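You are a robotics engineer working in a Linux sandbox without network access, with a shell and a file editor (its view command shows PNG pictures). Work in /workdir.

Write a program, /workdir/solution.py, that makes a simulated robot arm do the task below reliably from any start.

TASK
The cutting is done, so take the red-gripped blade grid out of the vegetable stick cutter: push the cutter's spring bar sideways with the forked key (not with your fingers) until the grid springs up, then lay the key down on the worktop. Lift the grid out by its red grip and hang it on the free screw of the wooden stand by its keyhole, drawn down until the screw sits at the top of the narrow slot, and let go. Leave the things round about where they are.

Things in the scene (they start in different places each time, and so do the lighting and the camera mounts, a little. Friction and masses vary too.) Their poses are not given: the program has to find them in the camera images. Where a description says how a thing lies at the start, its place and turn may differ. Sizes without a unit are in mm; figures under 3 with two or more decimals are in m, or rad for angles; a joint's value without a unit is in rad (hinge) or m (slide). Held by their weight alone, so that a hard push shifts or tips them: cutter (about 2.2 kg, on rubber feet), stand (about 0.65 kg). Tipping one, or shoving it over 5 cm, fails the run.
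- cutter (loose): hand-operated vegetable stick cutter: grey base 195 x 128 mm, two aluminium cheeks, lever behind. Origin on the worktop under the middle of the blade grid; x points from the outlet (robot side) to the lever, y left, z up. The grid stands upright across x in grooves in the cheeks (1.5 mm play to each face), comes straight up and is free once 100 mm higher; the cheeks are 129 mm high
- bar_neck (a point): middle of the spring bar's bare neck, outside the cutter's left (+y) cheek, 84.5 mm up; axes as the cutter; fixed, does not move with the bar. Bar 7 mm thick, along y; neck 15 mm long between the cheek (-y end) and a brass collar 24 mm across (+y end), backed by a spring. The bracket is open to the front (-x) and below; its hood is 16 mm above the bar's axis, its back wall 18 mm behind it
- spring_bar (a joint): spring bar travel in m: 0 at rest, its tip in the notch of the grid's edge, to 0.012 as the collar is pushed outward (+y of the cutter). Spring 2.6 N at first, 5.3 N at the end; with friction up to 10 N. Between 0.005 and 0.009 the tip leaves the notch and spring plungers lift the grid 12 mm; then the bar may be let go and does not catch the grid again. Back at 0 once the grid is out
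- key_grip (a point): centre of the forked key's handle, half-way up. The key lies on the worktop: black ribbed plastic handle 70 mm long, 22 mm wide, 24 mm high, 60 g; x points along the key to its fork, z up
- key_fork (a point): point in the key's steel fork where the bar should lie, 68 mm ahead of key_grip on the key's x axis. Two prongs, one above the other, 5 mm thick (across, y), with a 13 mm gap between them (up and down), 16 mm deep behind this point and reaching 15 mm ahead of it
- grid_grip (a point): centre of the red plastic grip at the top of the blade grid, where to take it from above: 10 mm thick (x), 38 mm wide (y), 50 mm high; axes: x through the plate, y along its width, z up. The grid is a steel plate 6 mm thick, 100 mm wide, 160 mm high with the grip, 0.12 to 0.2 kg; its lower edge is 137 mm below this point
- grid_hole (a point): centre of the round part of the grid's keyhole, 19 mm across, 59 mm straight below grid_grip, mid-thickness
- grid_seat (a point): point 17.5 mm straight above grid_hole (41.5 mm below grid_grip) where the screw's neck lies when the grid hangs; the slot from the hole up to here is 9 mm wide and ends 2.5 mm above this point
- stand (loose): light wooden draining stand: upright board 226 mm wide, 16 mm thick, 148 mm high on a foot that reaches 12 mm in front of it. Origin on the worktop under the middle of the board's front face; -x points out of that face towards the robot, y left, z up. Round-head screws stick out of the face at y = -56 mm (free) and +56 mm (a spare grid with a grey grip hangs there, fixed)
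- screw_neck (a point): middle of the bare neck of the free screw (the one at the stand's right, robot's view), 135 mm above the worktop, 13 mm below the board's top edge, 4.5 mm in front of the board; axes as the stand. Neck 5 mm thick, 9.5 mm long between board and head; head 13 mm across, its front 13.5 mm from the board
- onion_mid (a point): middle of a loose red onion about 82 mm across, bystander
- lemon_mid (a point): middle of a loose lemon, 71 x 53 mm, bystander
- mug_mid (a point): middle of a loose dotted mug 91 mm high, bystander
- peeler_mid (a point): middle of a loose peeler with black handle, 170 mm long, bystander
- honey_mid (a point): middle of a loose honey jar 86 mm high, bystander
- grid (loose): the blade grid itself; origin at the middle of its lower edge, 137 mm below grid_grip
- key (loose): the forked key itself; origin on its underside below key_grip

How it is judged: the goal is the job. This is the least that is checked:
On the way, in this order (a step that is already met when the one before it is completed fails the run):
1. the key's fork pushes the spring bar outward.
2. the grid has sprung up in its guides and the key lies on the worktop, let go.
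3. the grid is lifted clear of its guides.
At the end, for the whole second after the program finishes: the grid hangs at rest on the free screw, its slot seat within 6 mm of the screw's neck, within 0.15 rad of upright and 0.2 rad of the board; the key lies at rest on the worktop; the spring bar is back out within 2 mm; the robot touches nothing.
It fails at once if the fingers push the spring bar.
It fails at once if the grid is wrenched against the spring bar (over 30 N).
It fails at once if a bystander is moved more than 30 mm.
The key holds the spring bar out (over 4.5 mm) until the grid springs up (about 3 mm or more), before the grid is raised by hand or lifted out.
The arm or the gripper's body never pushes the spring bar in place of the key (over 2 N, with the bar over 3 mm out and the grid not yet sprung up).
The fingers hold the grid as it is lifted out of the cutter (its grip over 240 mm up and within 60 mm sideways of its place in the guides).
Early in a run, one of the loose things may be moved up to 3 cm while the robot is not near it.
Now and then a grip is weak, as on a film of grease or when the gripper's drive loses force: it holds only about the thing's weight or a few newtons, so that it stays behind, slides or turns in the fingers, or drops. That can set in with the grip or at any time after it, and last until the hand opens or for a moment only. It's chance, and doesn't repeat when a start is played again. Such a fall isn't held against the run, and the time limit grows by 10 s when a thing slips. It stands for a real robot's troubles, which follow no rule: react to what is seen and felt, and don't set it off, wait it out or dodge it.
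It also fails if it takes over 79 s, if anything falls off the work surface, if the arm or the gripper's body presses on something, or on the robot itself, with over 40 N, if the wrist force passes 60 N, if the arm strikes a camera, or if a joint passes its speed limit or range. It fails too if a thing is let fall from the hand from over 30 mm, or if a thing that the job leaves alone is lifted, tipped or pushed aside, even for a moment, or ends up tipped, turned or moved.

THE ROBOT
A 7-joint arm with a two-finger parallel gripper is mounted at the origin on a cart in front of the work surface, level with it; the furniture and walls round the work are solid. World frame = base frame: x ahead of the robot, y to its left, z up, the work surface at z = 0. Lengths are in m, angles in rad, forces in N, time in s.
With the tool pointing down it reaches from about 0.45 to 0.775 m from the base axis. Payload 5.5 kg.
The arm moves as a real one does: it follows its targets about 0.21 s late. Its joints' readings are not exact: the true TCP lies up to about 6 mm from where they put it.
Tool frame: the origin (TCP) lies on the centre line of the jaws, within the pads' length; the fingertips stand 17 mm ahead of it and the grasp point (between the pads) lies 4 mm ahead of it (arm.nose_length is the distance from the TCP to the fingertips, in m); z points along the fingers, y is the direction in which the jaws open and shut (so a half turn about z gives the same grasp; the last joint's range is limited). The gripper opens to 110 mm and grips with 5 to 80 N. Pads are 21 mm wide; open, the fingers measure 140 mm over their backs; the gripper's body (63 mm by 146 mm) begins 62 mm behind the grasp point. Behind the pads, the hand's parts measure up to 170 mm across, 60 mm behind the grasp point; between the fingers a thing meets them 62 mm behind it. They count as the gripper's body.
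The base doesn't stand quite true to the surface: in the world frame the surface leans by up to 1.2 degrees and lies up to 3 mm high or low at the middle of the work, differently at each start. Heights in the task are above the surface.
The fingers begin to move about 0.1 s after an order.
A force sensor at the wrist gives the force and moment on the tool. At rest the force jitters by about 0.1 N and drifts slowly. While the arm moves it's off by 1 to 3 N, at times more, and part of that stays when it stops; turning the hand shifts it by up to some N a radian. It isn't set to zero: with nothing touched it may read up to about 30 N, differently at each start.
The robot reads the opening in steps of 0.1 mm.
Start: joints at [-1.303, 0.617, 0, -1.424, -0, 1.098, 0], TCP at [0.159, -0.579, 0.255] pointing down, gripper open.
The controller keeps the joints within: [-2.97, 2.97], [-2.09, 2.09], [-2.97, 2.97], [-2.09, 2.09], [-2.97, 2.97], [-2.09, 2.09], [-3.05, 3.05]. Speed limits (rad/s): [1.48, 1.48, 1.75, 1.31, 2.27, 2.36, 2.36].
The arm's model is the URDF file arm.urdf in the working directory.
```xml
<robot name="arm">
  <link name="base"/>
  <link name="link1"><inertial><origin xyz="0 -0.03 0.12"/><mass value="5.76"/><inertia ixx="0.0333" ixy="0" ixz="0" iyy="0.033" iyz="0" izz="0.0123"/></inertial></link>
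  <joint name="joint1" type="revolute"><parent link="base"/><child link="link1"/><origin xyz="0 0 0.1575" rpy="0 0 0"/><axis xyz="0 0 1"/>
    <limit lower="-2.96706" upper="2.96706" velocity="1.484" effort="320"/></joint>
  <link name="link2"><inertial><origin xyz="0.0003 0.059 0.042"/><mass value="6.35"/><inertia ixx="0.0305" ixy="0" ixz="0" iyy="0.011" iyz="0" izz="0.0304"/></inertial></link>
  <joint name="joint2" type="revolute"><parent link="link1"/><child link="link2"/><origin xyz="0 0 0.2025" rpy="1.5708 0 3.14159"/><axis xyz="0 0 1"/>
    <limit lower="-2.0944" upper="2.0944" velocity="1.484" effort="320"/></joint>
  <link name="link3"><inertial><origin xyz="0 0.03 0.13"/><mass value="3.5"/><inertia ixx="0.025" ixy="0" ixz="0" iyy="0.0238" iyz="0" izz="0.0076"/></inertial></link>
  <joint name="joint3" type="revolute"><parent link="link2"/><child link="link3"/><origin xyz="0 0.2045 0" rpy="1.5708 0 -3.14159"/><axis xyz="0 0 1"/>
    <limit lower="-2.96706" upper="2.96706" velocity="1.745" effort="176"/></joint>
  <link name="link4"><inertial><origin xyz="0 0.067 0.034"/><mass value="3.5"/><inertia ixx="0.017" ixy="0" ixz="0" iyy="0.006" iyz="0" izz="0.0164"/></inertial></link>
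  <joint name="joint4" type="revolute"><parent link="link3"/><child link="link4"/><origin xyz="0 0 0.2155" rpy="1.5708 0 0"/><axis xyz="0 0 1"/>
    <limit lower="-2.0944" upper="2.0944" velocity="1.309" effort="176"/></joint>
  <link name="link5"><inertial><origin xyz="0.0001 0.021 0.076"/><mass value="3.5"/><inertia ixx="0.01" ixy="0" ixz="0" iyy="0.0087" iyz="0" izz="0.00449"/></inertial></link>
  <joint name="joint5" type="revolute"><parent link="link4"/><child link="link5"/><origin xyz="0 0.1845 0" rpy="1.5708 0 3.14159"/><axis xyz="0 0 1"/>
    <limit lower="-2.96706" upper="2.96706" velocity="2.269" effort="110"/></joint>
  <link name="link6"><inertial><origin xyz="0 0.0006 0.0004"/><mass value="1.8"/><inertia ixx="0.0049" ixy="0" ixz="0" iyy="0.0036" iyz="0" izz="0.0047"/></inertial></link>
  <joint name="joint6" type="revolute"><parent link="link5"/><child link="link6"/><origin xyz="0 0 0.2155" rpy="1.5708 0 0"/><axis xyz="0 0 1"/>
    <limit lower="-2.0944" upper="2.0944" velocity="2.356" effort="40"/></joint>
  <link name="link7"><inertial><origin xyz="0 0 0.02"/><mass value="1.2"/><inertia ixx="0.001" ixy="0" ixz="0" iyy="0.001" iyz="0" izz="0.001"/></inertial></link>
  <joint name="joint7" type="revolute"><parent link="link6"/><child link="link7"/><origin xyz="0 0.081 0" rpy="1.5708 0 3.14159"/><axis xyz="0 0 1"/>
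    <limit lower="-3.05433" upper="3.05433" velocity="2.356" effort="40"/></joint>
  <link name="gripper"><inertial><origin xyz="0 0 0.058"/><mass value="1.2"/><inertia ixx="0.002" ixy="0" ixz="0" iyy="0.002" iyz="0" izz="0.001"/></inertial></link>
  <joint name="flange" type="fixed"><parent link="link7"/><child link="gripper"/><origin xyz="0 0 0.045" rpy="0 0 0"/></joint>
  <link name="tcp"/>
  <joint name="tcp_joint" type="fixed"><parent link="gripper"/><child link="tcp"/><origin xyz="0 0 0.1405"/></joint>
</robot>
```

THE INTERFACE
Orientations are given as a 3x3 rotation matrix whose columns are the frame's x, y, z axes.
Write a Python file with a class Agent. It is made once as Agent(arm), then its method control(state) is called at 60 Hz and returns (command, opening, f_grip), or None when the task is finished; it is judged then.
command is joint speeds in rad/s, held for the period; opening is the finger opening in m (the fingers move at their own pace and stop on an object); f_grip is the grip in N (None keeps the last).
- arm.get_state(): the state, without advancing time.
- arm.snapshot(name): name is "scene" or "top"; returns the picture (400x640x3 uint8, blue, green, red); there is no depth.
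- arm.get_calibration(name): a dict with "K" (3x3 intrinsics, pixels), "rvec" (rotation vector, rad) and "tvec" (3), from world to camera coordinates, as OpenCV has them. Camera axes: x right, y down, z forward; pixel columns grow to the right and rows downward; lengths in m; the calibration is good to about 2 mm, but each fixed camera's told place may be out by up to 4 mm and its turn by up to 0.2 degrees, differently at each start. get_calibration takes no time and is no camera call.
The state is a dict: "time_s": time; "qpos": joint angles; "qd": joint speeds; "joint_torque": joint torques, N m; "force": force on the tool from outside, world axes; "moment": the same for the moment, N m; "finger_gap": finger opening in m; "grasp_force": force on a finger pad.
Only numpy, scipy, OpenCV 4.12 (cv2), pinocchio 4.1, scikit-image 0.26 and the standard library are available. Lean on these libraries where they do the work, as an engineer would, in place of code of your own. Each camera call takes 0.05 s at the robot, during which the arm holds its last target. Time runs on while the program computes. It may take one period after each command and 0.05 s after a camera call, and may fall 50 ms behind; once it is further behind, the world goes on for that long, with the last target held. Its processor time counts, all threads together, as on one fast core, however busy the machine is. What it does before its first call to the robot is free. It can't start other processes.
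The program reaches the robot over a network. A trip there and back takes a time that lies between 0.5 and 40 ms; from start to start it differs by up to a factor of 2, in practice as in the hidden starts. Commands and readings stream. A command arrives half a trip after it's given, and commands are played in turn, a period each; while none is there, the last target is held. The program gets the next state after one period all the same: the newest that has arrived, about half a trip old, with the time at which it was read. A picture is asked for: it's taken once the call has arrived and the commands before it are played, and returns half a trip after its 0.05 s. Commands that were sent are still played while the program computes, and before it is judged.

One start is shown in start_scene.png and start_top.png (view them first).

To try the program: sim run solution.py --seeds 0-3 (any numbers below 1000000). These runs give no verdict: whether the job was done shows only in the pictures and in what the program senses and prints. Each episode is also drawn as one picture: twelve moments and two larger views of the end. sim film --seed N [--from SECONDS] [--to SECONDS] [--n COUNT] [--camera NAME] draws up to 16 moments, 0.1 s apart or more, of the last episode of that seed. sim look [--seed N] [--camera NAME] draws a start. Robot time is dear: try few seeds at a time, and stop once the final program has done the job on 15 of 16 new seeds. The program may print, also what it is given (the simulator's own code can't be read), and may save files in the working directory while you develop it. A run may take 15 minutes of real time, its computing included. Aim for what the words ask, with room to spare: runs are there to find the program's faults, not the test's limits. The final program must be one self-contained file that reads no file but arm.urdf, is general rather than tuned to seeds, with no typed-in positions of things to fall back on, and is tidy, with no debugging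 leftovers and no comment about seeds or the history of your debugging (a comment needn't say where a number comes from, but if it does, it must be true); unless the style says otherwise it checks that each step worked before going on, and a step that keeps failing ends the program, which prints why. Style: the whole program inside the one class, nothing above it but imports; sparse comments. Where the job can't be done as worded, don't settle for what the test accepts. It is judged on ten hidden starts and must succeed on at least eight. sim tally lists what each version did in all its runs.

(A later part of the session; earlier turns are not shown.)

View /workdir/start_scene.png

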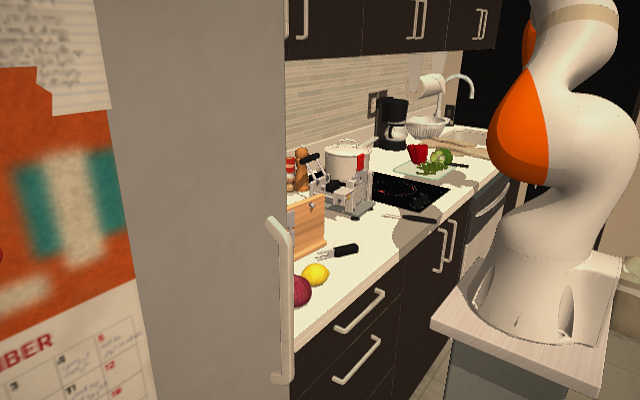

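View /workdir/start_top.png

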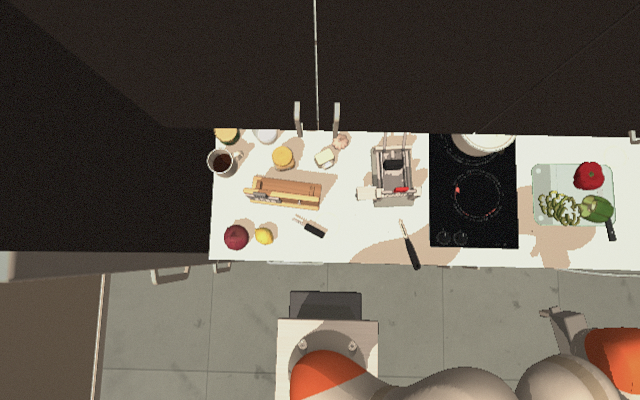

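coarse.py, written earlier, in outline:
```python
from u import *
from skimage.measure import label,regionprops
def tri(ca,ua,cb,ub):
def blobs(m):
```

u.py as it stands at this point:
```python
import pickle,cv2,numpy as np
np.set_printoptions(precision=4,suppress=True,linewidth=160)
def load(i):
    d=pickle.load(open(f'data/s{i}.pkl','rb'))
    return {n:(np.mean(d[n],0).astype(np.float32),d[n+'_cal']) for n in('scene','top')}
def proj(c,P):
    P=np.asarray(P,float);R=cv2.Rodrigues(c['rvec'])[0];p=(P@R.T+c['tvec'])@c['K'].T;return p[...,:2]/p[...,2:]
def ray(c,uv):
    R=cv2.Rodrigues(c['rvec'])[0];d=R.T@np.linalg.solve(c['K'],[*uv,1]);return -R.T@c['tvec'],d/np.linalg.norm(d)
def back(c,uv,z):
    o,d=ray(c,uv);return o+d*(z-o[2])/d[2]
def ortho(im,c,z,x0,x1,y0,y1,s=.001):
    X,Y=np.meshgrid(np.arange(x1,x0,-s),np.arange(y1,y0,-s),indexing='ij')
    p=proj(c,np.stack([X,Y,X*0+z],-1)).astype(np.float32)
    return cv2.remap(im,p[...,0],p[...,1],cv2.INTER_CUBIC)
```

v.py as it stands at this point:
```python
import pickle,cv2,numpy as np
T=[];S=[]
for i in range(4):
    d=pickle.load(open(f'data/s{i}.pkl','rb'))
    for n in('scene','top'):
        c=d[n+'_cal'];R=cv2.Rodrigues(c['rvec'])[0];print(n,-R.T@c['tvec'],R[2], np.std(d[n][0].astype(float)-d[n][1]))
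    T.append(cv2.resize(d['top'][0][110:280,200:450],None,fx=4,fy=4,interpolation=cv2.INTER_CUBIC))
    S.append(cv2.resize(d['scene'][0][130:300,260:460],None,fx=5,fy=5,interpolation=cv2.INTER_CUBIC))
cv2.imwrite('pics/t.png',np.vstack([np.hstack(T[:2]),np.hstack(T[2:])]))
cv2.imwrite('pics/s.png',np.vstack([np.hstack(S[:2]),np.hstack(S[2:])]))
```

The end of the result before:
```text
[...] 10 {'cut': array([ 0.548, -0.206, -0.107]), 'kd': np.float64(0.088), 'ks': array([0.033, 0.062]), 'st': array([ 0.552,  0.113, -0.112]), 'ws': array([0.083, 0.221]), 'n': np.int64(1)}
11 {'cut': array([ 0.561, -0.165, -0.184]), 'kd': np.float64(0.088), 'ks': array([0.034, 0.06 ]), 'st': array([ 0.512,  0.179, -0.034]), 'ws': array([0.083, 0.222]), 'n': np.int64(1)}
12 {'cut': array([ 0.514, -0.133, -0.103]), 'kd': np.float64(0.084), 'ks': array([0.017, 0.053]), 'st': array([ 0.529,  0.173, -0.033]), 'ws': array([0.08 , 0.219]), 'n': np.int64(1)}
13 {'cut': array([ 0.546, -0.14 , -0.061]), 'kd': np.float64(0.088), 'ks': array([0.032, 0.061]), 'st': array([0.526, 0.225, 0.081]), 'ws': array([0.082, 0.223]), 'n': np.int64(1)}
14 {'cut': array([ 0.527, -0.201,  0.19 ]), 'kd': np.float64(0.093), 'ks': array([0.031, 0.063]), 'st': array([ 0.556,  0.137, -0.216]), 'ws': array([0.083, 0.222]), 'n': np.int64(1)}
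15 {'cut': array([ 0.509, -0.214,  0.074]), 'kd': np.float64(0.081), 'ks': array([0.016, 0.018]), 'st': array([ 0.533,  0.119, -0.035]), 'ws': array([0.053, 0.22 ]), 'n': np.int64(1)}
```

```bash
cd /workdir; cat > stack.py <<'E'
from coarse import *
def patch(im,c,pose,P):
    x,y,a=pose;R=cv2.Rodrigues(np.array([0,0,a*1.]))[0]
    p=proj(c,P@R.T+[x,y,0]).astype('f4');return cv2.remap(im,p[...,0],p[...,1],cv2.INTER_CUBIC)
def plane(x0,x1,y0,y1,z,s):
    X,Y=np.meshgrid(np.arange(x1,x0,-s),np.arange(y1,y0,-s),indexing='ij');return np.stack([X,Y,X*0+z],-1)
def sharp(im,c,pose,P):
    A=np.arange(-.4,.4,.004);sc=[]
    for a in A:
        o=patch(im.mean(2),c,[*pose[:2],a],P);sc.append((np.diff(o.sum(0))**2).sum()+(np.diff(o.sum(1))**2).sum())
    return A[np.argmax(sc)]
C=[];S=[];poses={}
for i in range(16):
    d=load(i);r=coarse(d);im,c=d['top']
    a=sharp(im,c,r['cut'],plane(-.07,.17,-.09,.13,.08,.0015));b=sharp(im,c,r['st'],plane(-.06,.06,-.13,.13,.07,.0015))
    print(i,np.round([r['cut'][2],a,r['st'][2],b],3))
    r['cut'][2]=a;r['st'][2]=b;poses[i]=r
    C.append(patch(im,c,r['cut'],plane(-.08,.2,-.14,.14,.105,.0003)));S.append(np.vstack([patch(im,c,r['st'],plane(-.07,.07,-.14,.14,z,.0003)) for z in(.148,.012)]))
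pickle.dump(poses,open('poses.pkl','wb'))
C=np.mean(C,0);S=np.mean(S,0)[:934]
o=np.hstack([C,S]).clip(0,255).astype('u1')
for k in range(0,57):
    p=int(k*33.33);cv2.line(o,(p,0),(p,10),(0,0,255));cv2.line(o,(0,p),(10,p),(0,0,255))
big=[cv2.resize(load(i)['scene'][0][145:225,285:378],None,fx=10,fy=10,interpolation=cv2.INTER_NEAREST) for i in (0,4)]
big=np.hstack(big).astype('u1');cv2.imwrite('pics/t.png',np.vstack([o[:,:1860],big]))
E
python3 stack.py
```

View /workdir/pics/t.png

```text
0 [-0.175 -0.216 -0.238 -0.2  ]
1 [ 0.26   0.2   -0.029  0.012]
2 [-0.162 -0.188 -0.18  -0.144]
3 [ 0.028  0.032 -0.036  0.008]
4 [-0.174 -0.18  -0.062 -0.024]
5 [ 0.156 -0.092 -0.162 -0.12 ]
6 [ 0.27   0.204 -0.187 -0.124]
7 [-0.035 -0.004 -0.133 -0.092]
8 [ 0.166  0.128 -0.144 -0.096]
9 [ 0.175  0.124 -0.223 -0.184]
10 [-0.107 -0.152 -0.112 -0.068]
11 [-0.184 -0.208 -0.034  0.   ]
12 [-0.103 -0.144 -0.033  0.008]
13 [-0.061 -0.1    0.081  0.12 ]
14 [ 0.19   0.156 -0.216 -0.176]
15 [ 0.074 -0.004 -0.035 -0.036]
```

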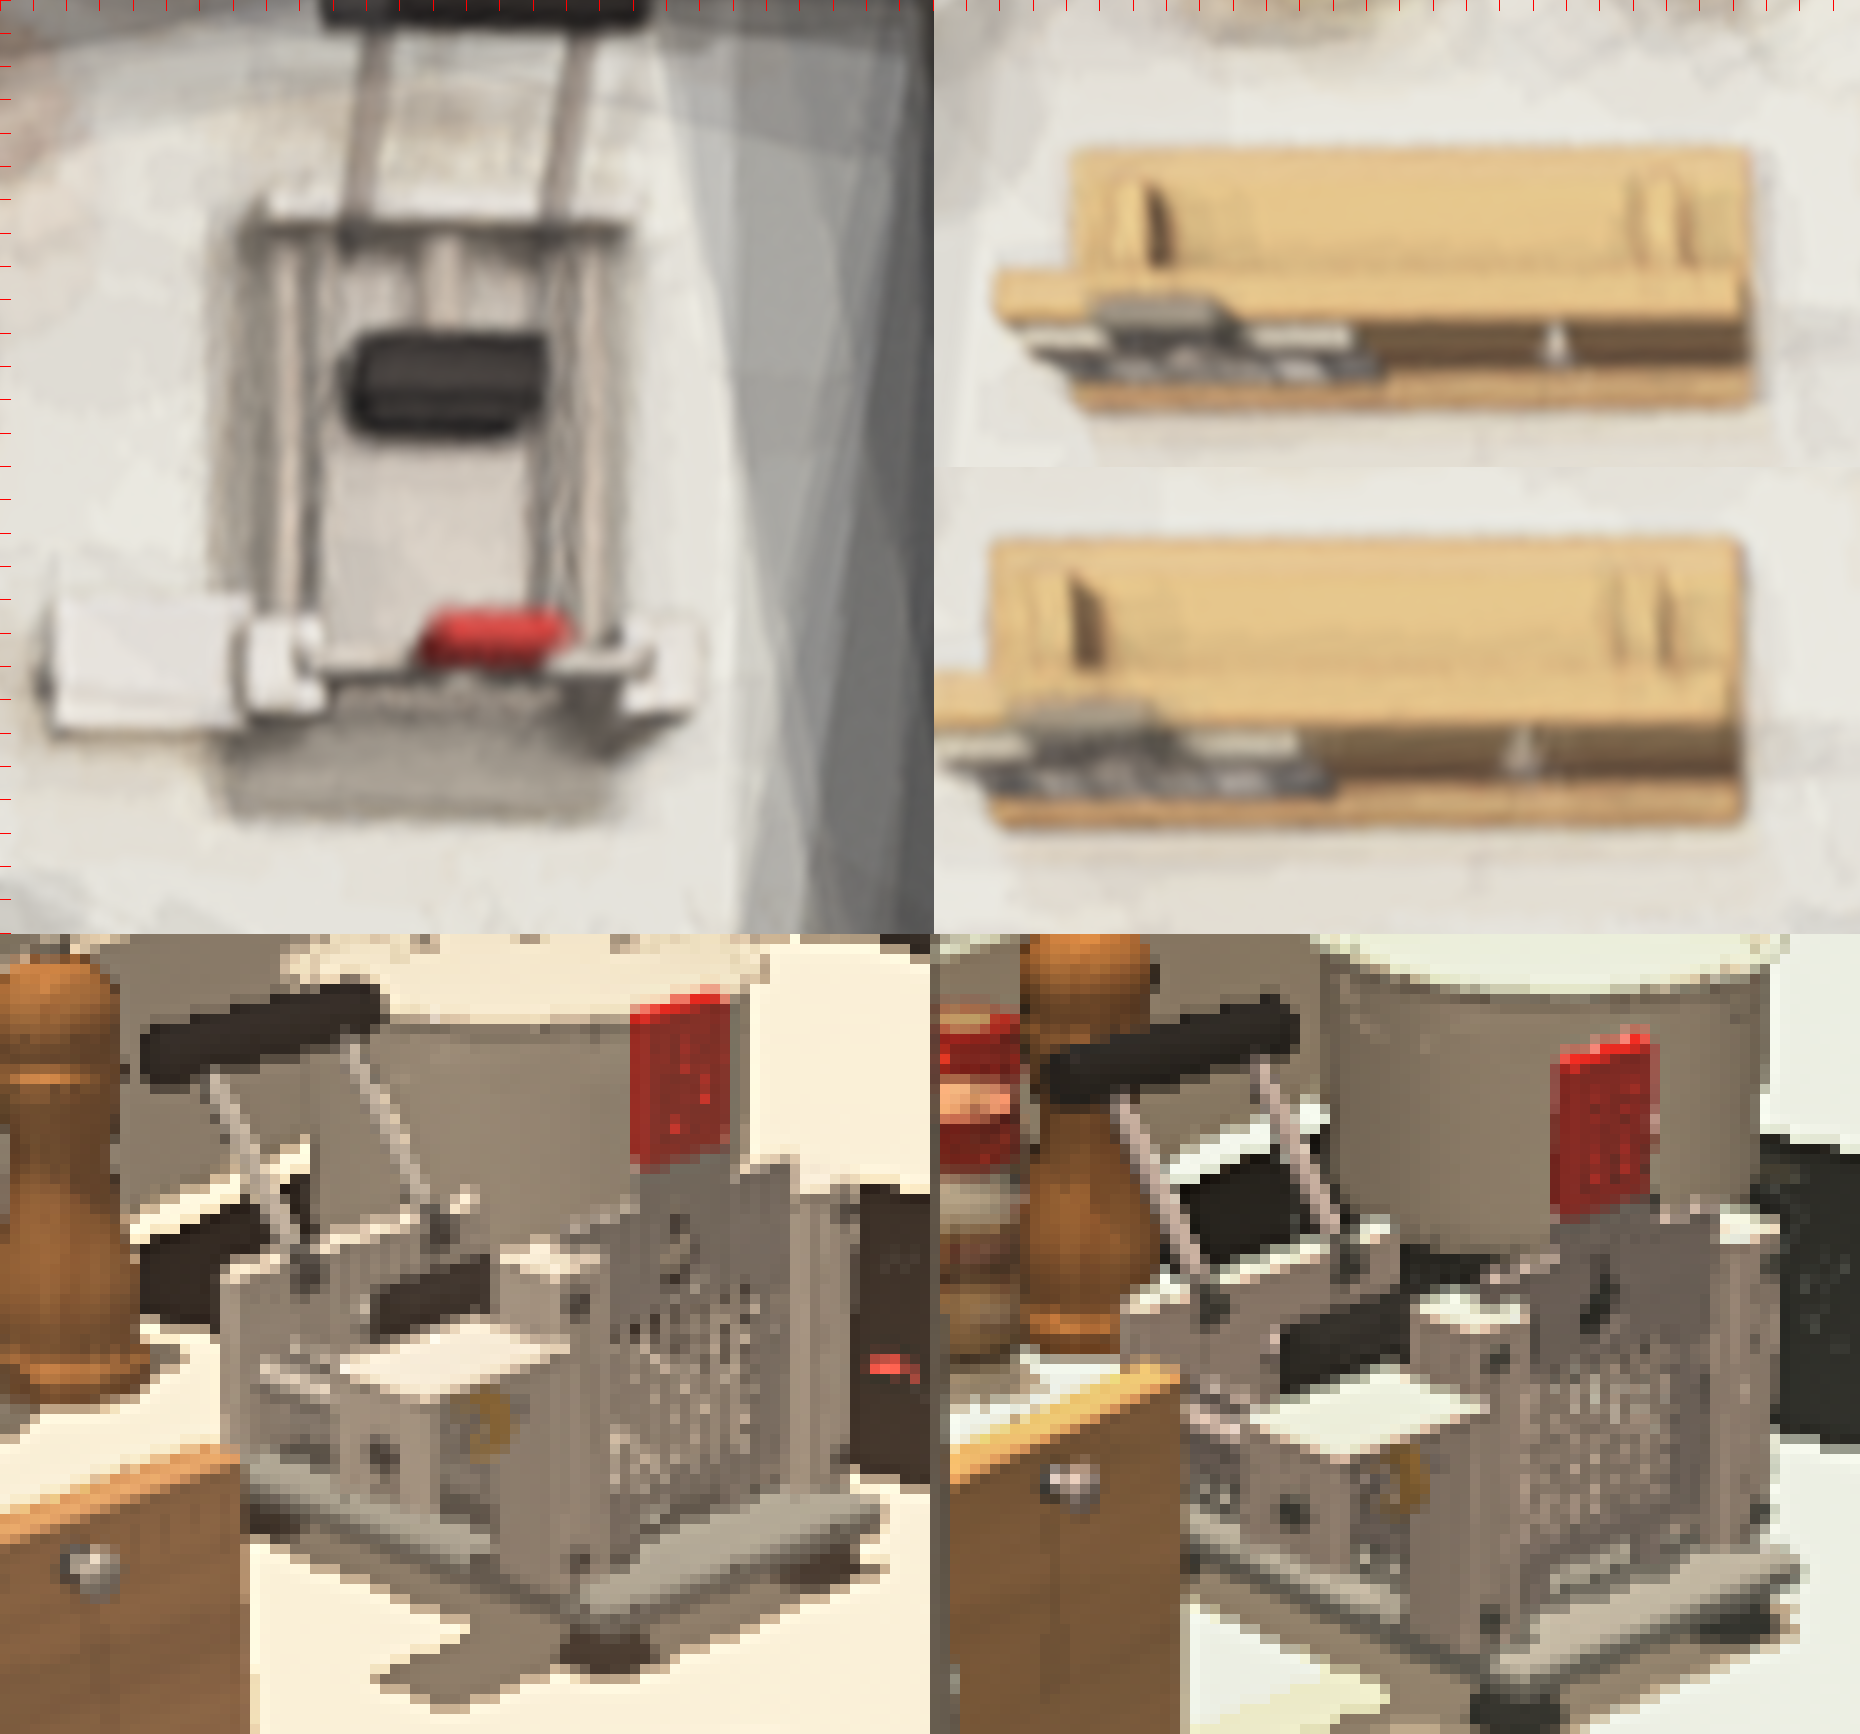

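```bash
cd /workdir; cat > t1.py <<'E'
import numpy as np, cv2, pickle, pinocchio as pin
class Agent:
    def __init__(s, arm):
        s.m=pin.buildModelFromUrdf('arm.urdf');s.d=s.m.createData();s.f=s.m.getFrameId('tcp')
        s.arm=arm;s.st=arm.get_state();s.q=s.st['qpos'].copy();s.T=s.fk(s.q);s.op=.11;s.log=[];s.g=s.run();s.im=[];s.tag=0
    def fk(s,q):
        pin.framesForwardKinematics(s.m,s.d,q);return s.d.oMf[s.f].copy()
    def control(s,st):
        s.st=st
        try: next(s.g)
        except StopIteration:
            pickle.dump((np.array(s.log),s.im),open('t1.pkl','wb'));return None
        q=s.q.copy();I=[0,1,3,4,5,6]
        for _ in range(3):
            e=pin.log6(s.fk(q).actInv(s.T)).vector;J=pin.computeFrameJacobian(s.m,s.d,q,s.f)
            q[I]+=np.linalg.solve(J[:,I],e)
        v=(q-s.q)*60;s.q=q
        s.log.append([st['time_s'],s.tag,*s.T.translation,*s.fk(st['qpos']).translation,*st['force'],*st['moment'],st['finger_gap'],st['grasp_force']])
        return v,s.op,40
    def move(s,p,t,R=None):
        A=s.T.copy();R=A.rotation if R is None else R;w=pin.log3(R@A.rotation.T);s.tag+=1
        for u in np.linspace(0,1,int(t*60)):
            k=u**3*(10-15*u+6*u*u);s.T=pin.SE3(pin.exp3(w*k)@A.rotation,A.translation+k*(np.array(p)-A.translation));yield
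    def wait(s,t):
        s.tag+=1
        for _ in range(int(t*60)):yield
    def lin(s,v,t,th=99):
        f=s.st['force'].copy();s.tag+=1
        for _ in range(int(t*60)):
            s.T.translation=s.T.translation+np.array(v)/60;yield
            if s.st['force'][2]-f[2]>th:
                s.T.translation=s.fk(s.st['qpos']).translation;return
    def run(s):
        R=np.diag([-1.,1,-1])
        yield from s.move([.44,-.25,.27],1.8,R)
        s.op=.05
        yield from s.move([.44,-.12,.25],1)
        yield from s.move([.44,-.12,.1],1.2)
        yield from s.wait(1)
        s.im.append([s.arm.snapshot(n) for n in('scene','top')])
        for v in([0,.01,0],[0,-.01,0],[.01,0,0],[-.01,0,0]):
            yield from s.lin(v,1.2);yield from s.wait(.5)
        yield from s.move([.43,-.13,.04],1)
        yield from s.wait(.5)
        yield from s.lin([0,0,-.012],3.5,3);yield from s.wait(1)
        s.im.append([s.arm.snapshot(n) for n in('scene','top')])
E
sim run t1.py --seeds 2; cat >> u.py <<'E'
def plot(t,rows,fn,W=1900,H=260,marks=()):
    out=[]
    for name,Y in rows:
        Y=np.asarray(Y).reshape(len(t),-1);im=np.full((H,W,3),255,'u1');lo,hi=Y.min(),Y.max()+1e-9
        X=(t-t[0])/(t[-1]-t[0])*(W-60)+55
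        for v in np.linspace(lo,hi,7):
            y=int(H-15-(v-lo)/(hi-lo)*(H-30));cv2.line(im,(55,y),(W,y),(225,)*3);cv2.putText(im,'%.3g'%v,(0,y+4),0,.42,(0,0,0))
        for s in range(int(t[0])+1,int(t[-1])+1):
            x=int(np.interp(s,t,X));cv2.line(im,(x,0),(x,H),(225,)*3);cv2.putText(im,str(s),(x,H-2),0,.4,(0,0,0))
        for y,c in zip(Y.T,[(0,0,255),(0,160,0),(255,0,0),(150,150,255),(130,230,130),(255,170,170)]):
            cv2.polylines(im,[np.c_[X,H-15-(y-lo)/(hi-lo)*(H-30)].astype('i4')],False,c)
        cv2.putText(im,name,(70,14),0,.5,(0,0,0));out.append(im)
    cv2.imwrite(fn,np.vstack(out))
E
python3 - <<'E'
from u import *
L,im=pickle.load(open('t1.pkl','rb'))
plot(L[:,0],[('p',L[:,2:8]),('err',(L[:,2:5]-L[:,5:8]).clip(-.004,.004)*1e3),('F',L[:,8:11]-L[0,8:11]),('Fc',(L[:,8:11]-L[290,8:11]).clip(-1.5,1.5)),('M',L[:,11:14]),('gap',L[:,14])],'pics/p.png')
k=np.argmax(L[:,1]==L[-1,1]);print(np.c_[L[:,0],L[:,[4,7]]*1e3,L[:,10]][k-8:k+40])
cv2.imwrite('pics/f.png',cv2.resize(np.vstack([np.hstack([a[50:330,200:480] for a in i]) for i in im]),None,fx=3,fy=3,interpolation=cv2.INTER_CUBIC))
E
```

View /workdir/pics/p.png

View /workdir/pics/f.png

```text
seed 2: ran (17.95 s)
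  peaks (forces smoothed over 0.04 s; joint_speed as a share of its limit): {'wrist_N': 58.96, 'joint_speed': 0.57}
seed 2 drawn, picture: /workdir/pics/film_17_2.png
1 run
[[15.4167 15.6    18.1979 -6.0232]
 [15.4333 15.4    17.9885 -5.8444]
 [15.45   15.2    17.782  -5.7708]
 [15.4667 15.     17.5855 -5.747 ]
 [15.4833 14.8    17.3814 -5.7195]
 [15.5    14.6    17.1724 -5.7762]
 [15.5167 14.4    16.9864 -5.7688]
 [15.5333 14.2    16.7861 -4.9321]
 [15.55   16.6064 16.6064 17.74  ]
 [15.5667 16.6064 16.5039 37.9092]
 [15.5833 16.6064 16.4313 50.2772]
 [15.6    16.6064 16.3904 61.2154]
 [15.6167 16.6064 16.3793 64.4983]
 [15.6333 16.6064 16.3996 58.1043]
 [15.65   16.6064 16.4321 50.342 ]
 [15.6667 16.6064 16.4762 44.169 ]
 [15.6833 16.6064 16.4888 38.561 ]
 [15.7    16.6064 16.5188 34.004 ]
 [15.7167 16.6064 16.5476 29.5876]
 [15.7333 16.6064 16.5657 25.9598]
 [15.75   16.6064 16.5911 22.3251]
 [15.7667 16.6064 16.5991 19.6151]
 [15.7833 16.6064 16.6146 17.1325]
 [15.8    16.6064 16.6332 15.0053]
 [15.8167 16.6064 16.6328 13.2207]
 [15.8333 16.6064 16.6521 11.7489]
 [15.85   16.6064 16.6465 10.4203]
 [15.8667 16.6064 16.654   9.3082]
 [15.8833 16.6064 16.691   8.1549]
 [15.9    16.6064 16.6621  7.4445]
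 [15.9167 16.6064 16.6805  6.9639]
 [15.9333 16.6064 16.686   6.3401]
 [15.95   16.6064 16.6938  5.6885]
 [15.9667 16.6064 16.6923  5.1926]
 [15.9833 16.6064 16.6919  4.8698]
 [16.     16.6064 16.7032  4.5743]
 [16.0167 16.6064 16.6888  4.6639]
 [16.0333 16.6064 16.709   4.2583]
 [16.05   16.6064 16.7045  4.0027]
 [16.0667 16.6064 16.7057  3.9259]
 [16.0833 16.6064 16.7123  3.7935]
 [16.1    16.6064 16.7008  3.6077]
 [16.1167 16.6064 16.7053  3.7071]
 [16.1333 16.6064 16.7049  3.4056]
 [16.15   16.6064 16.7088  3.3651]
 [16.1667 16.6064 16.7107  3.3322]
 [16.1833 16.6064 16.6916  3.2137]
 [16.2    16.6064 16.6955  3.3232]]
```

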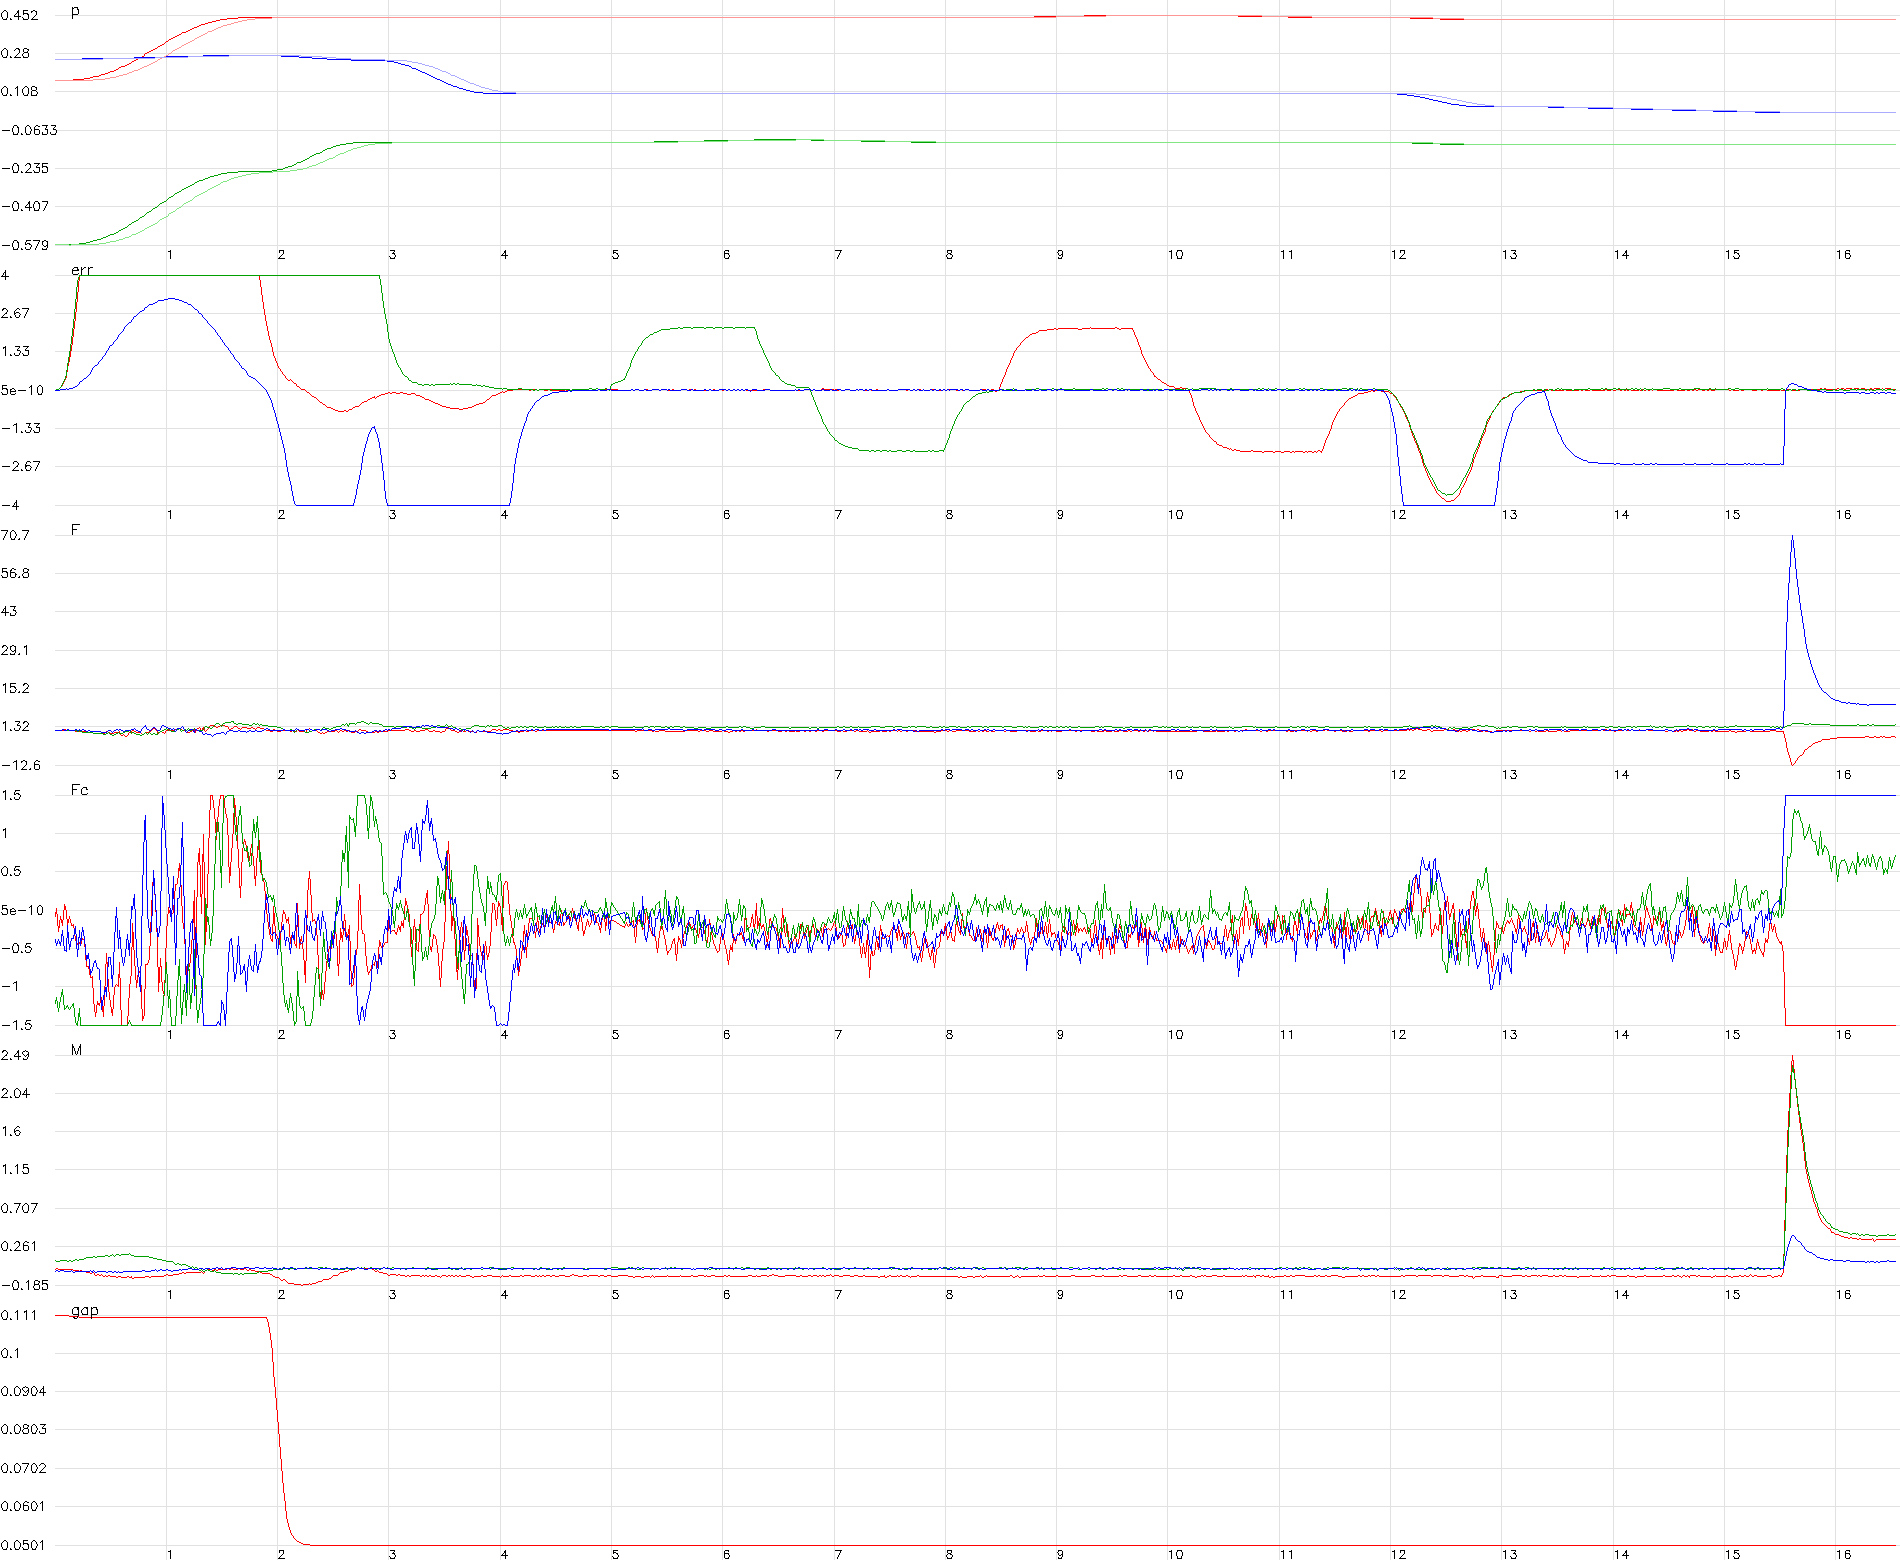

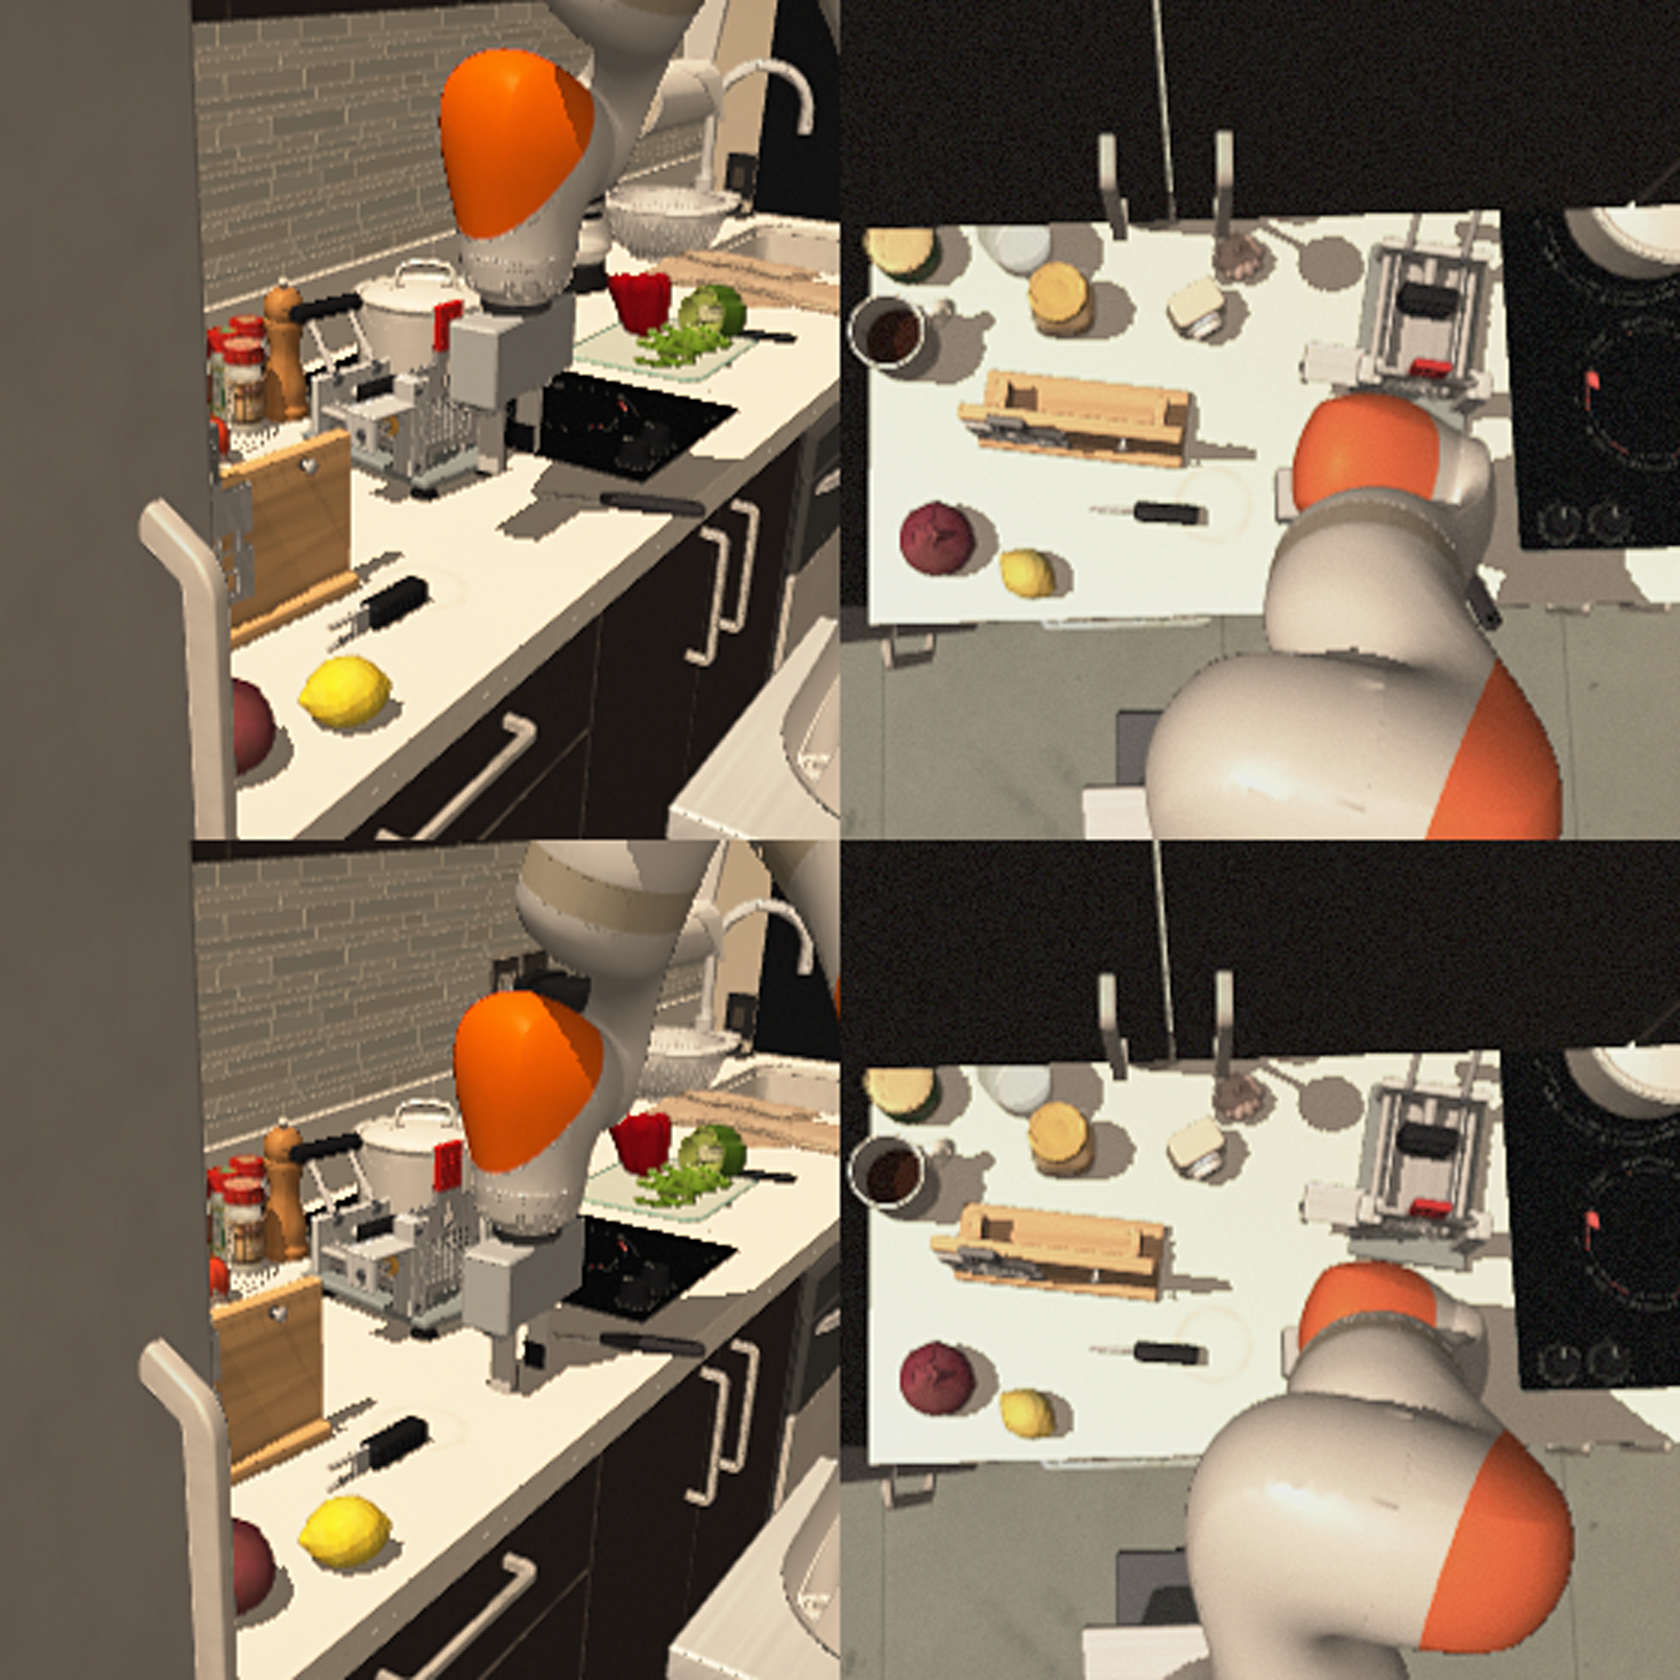

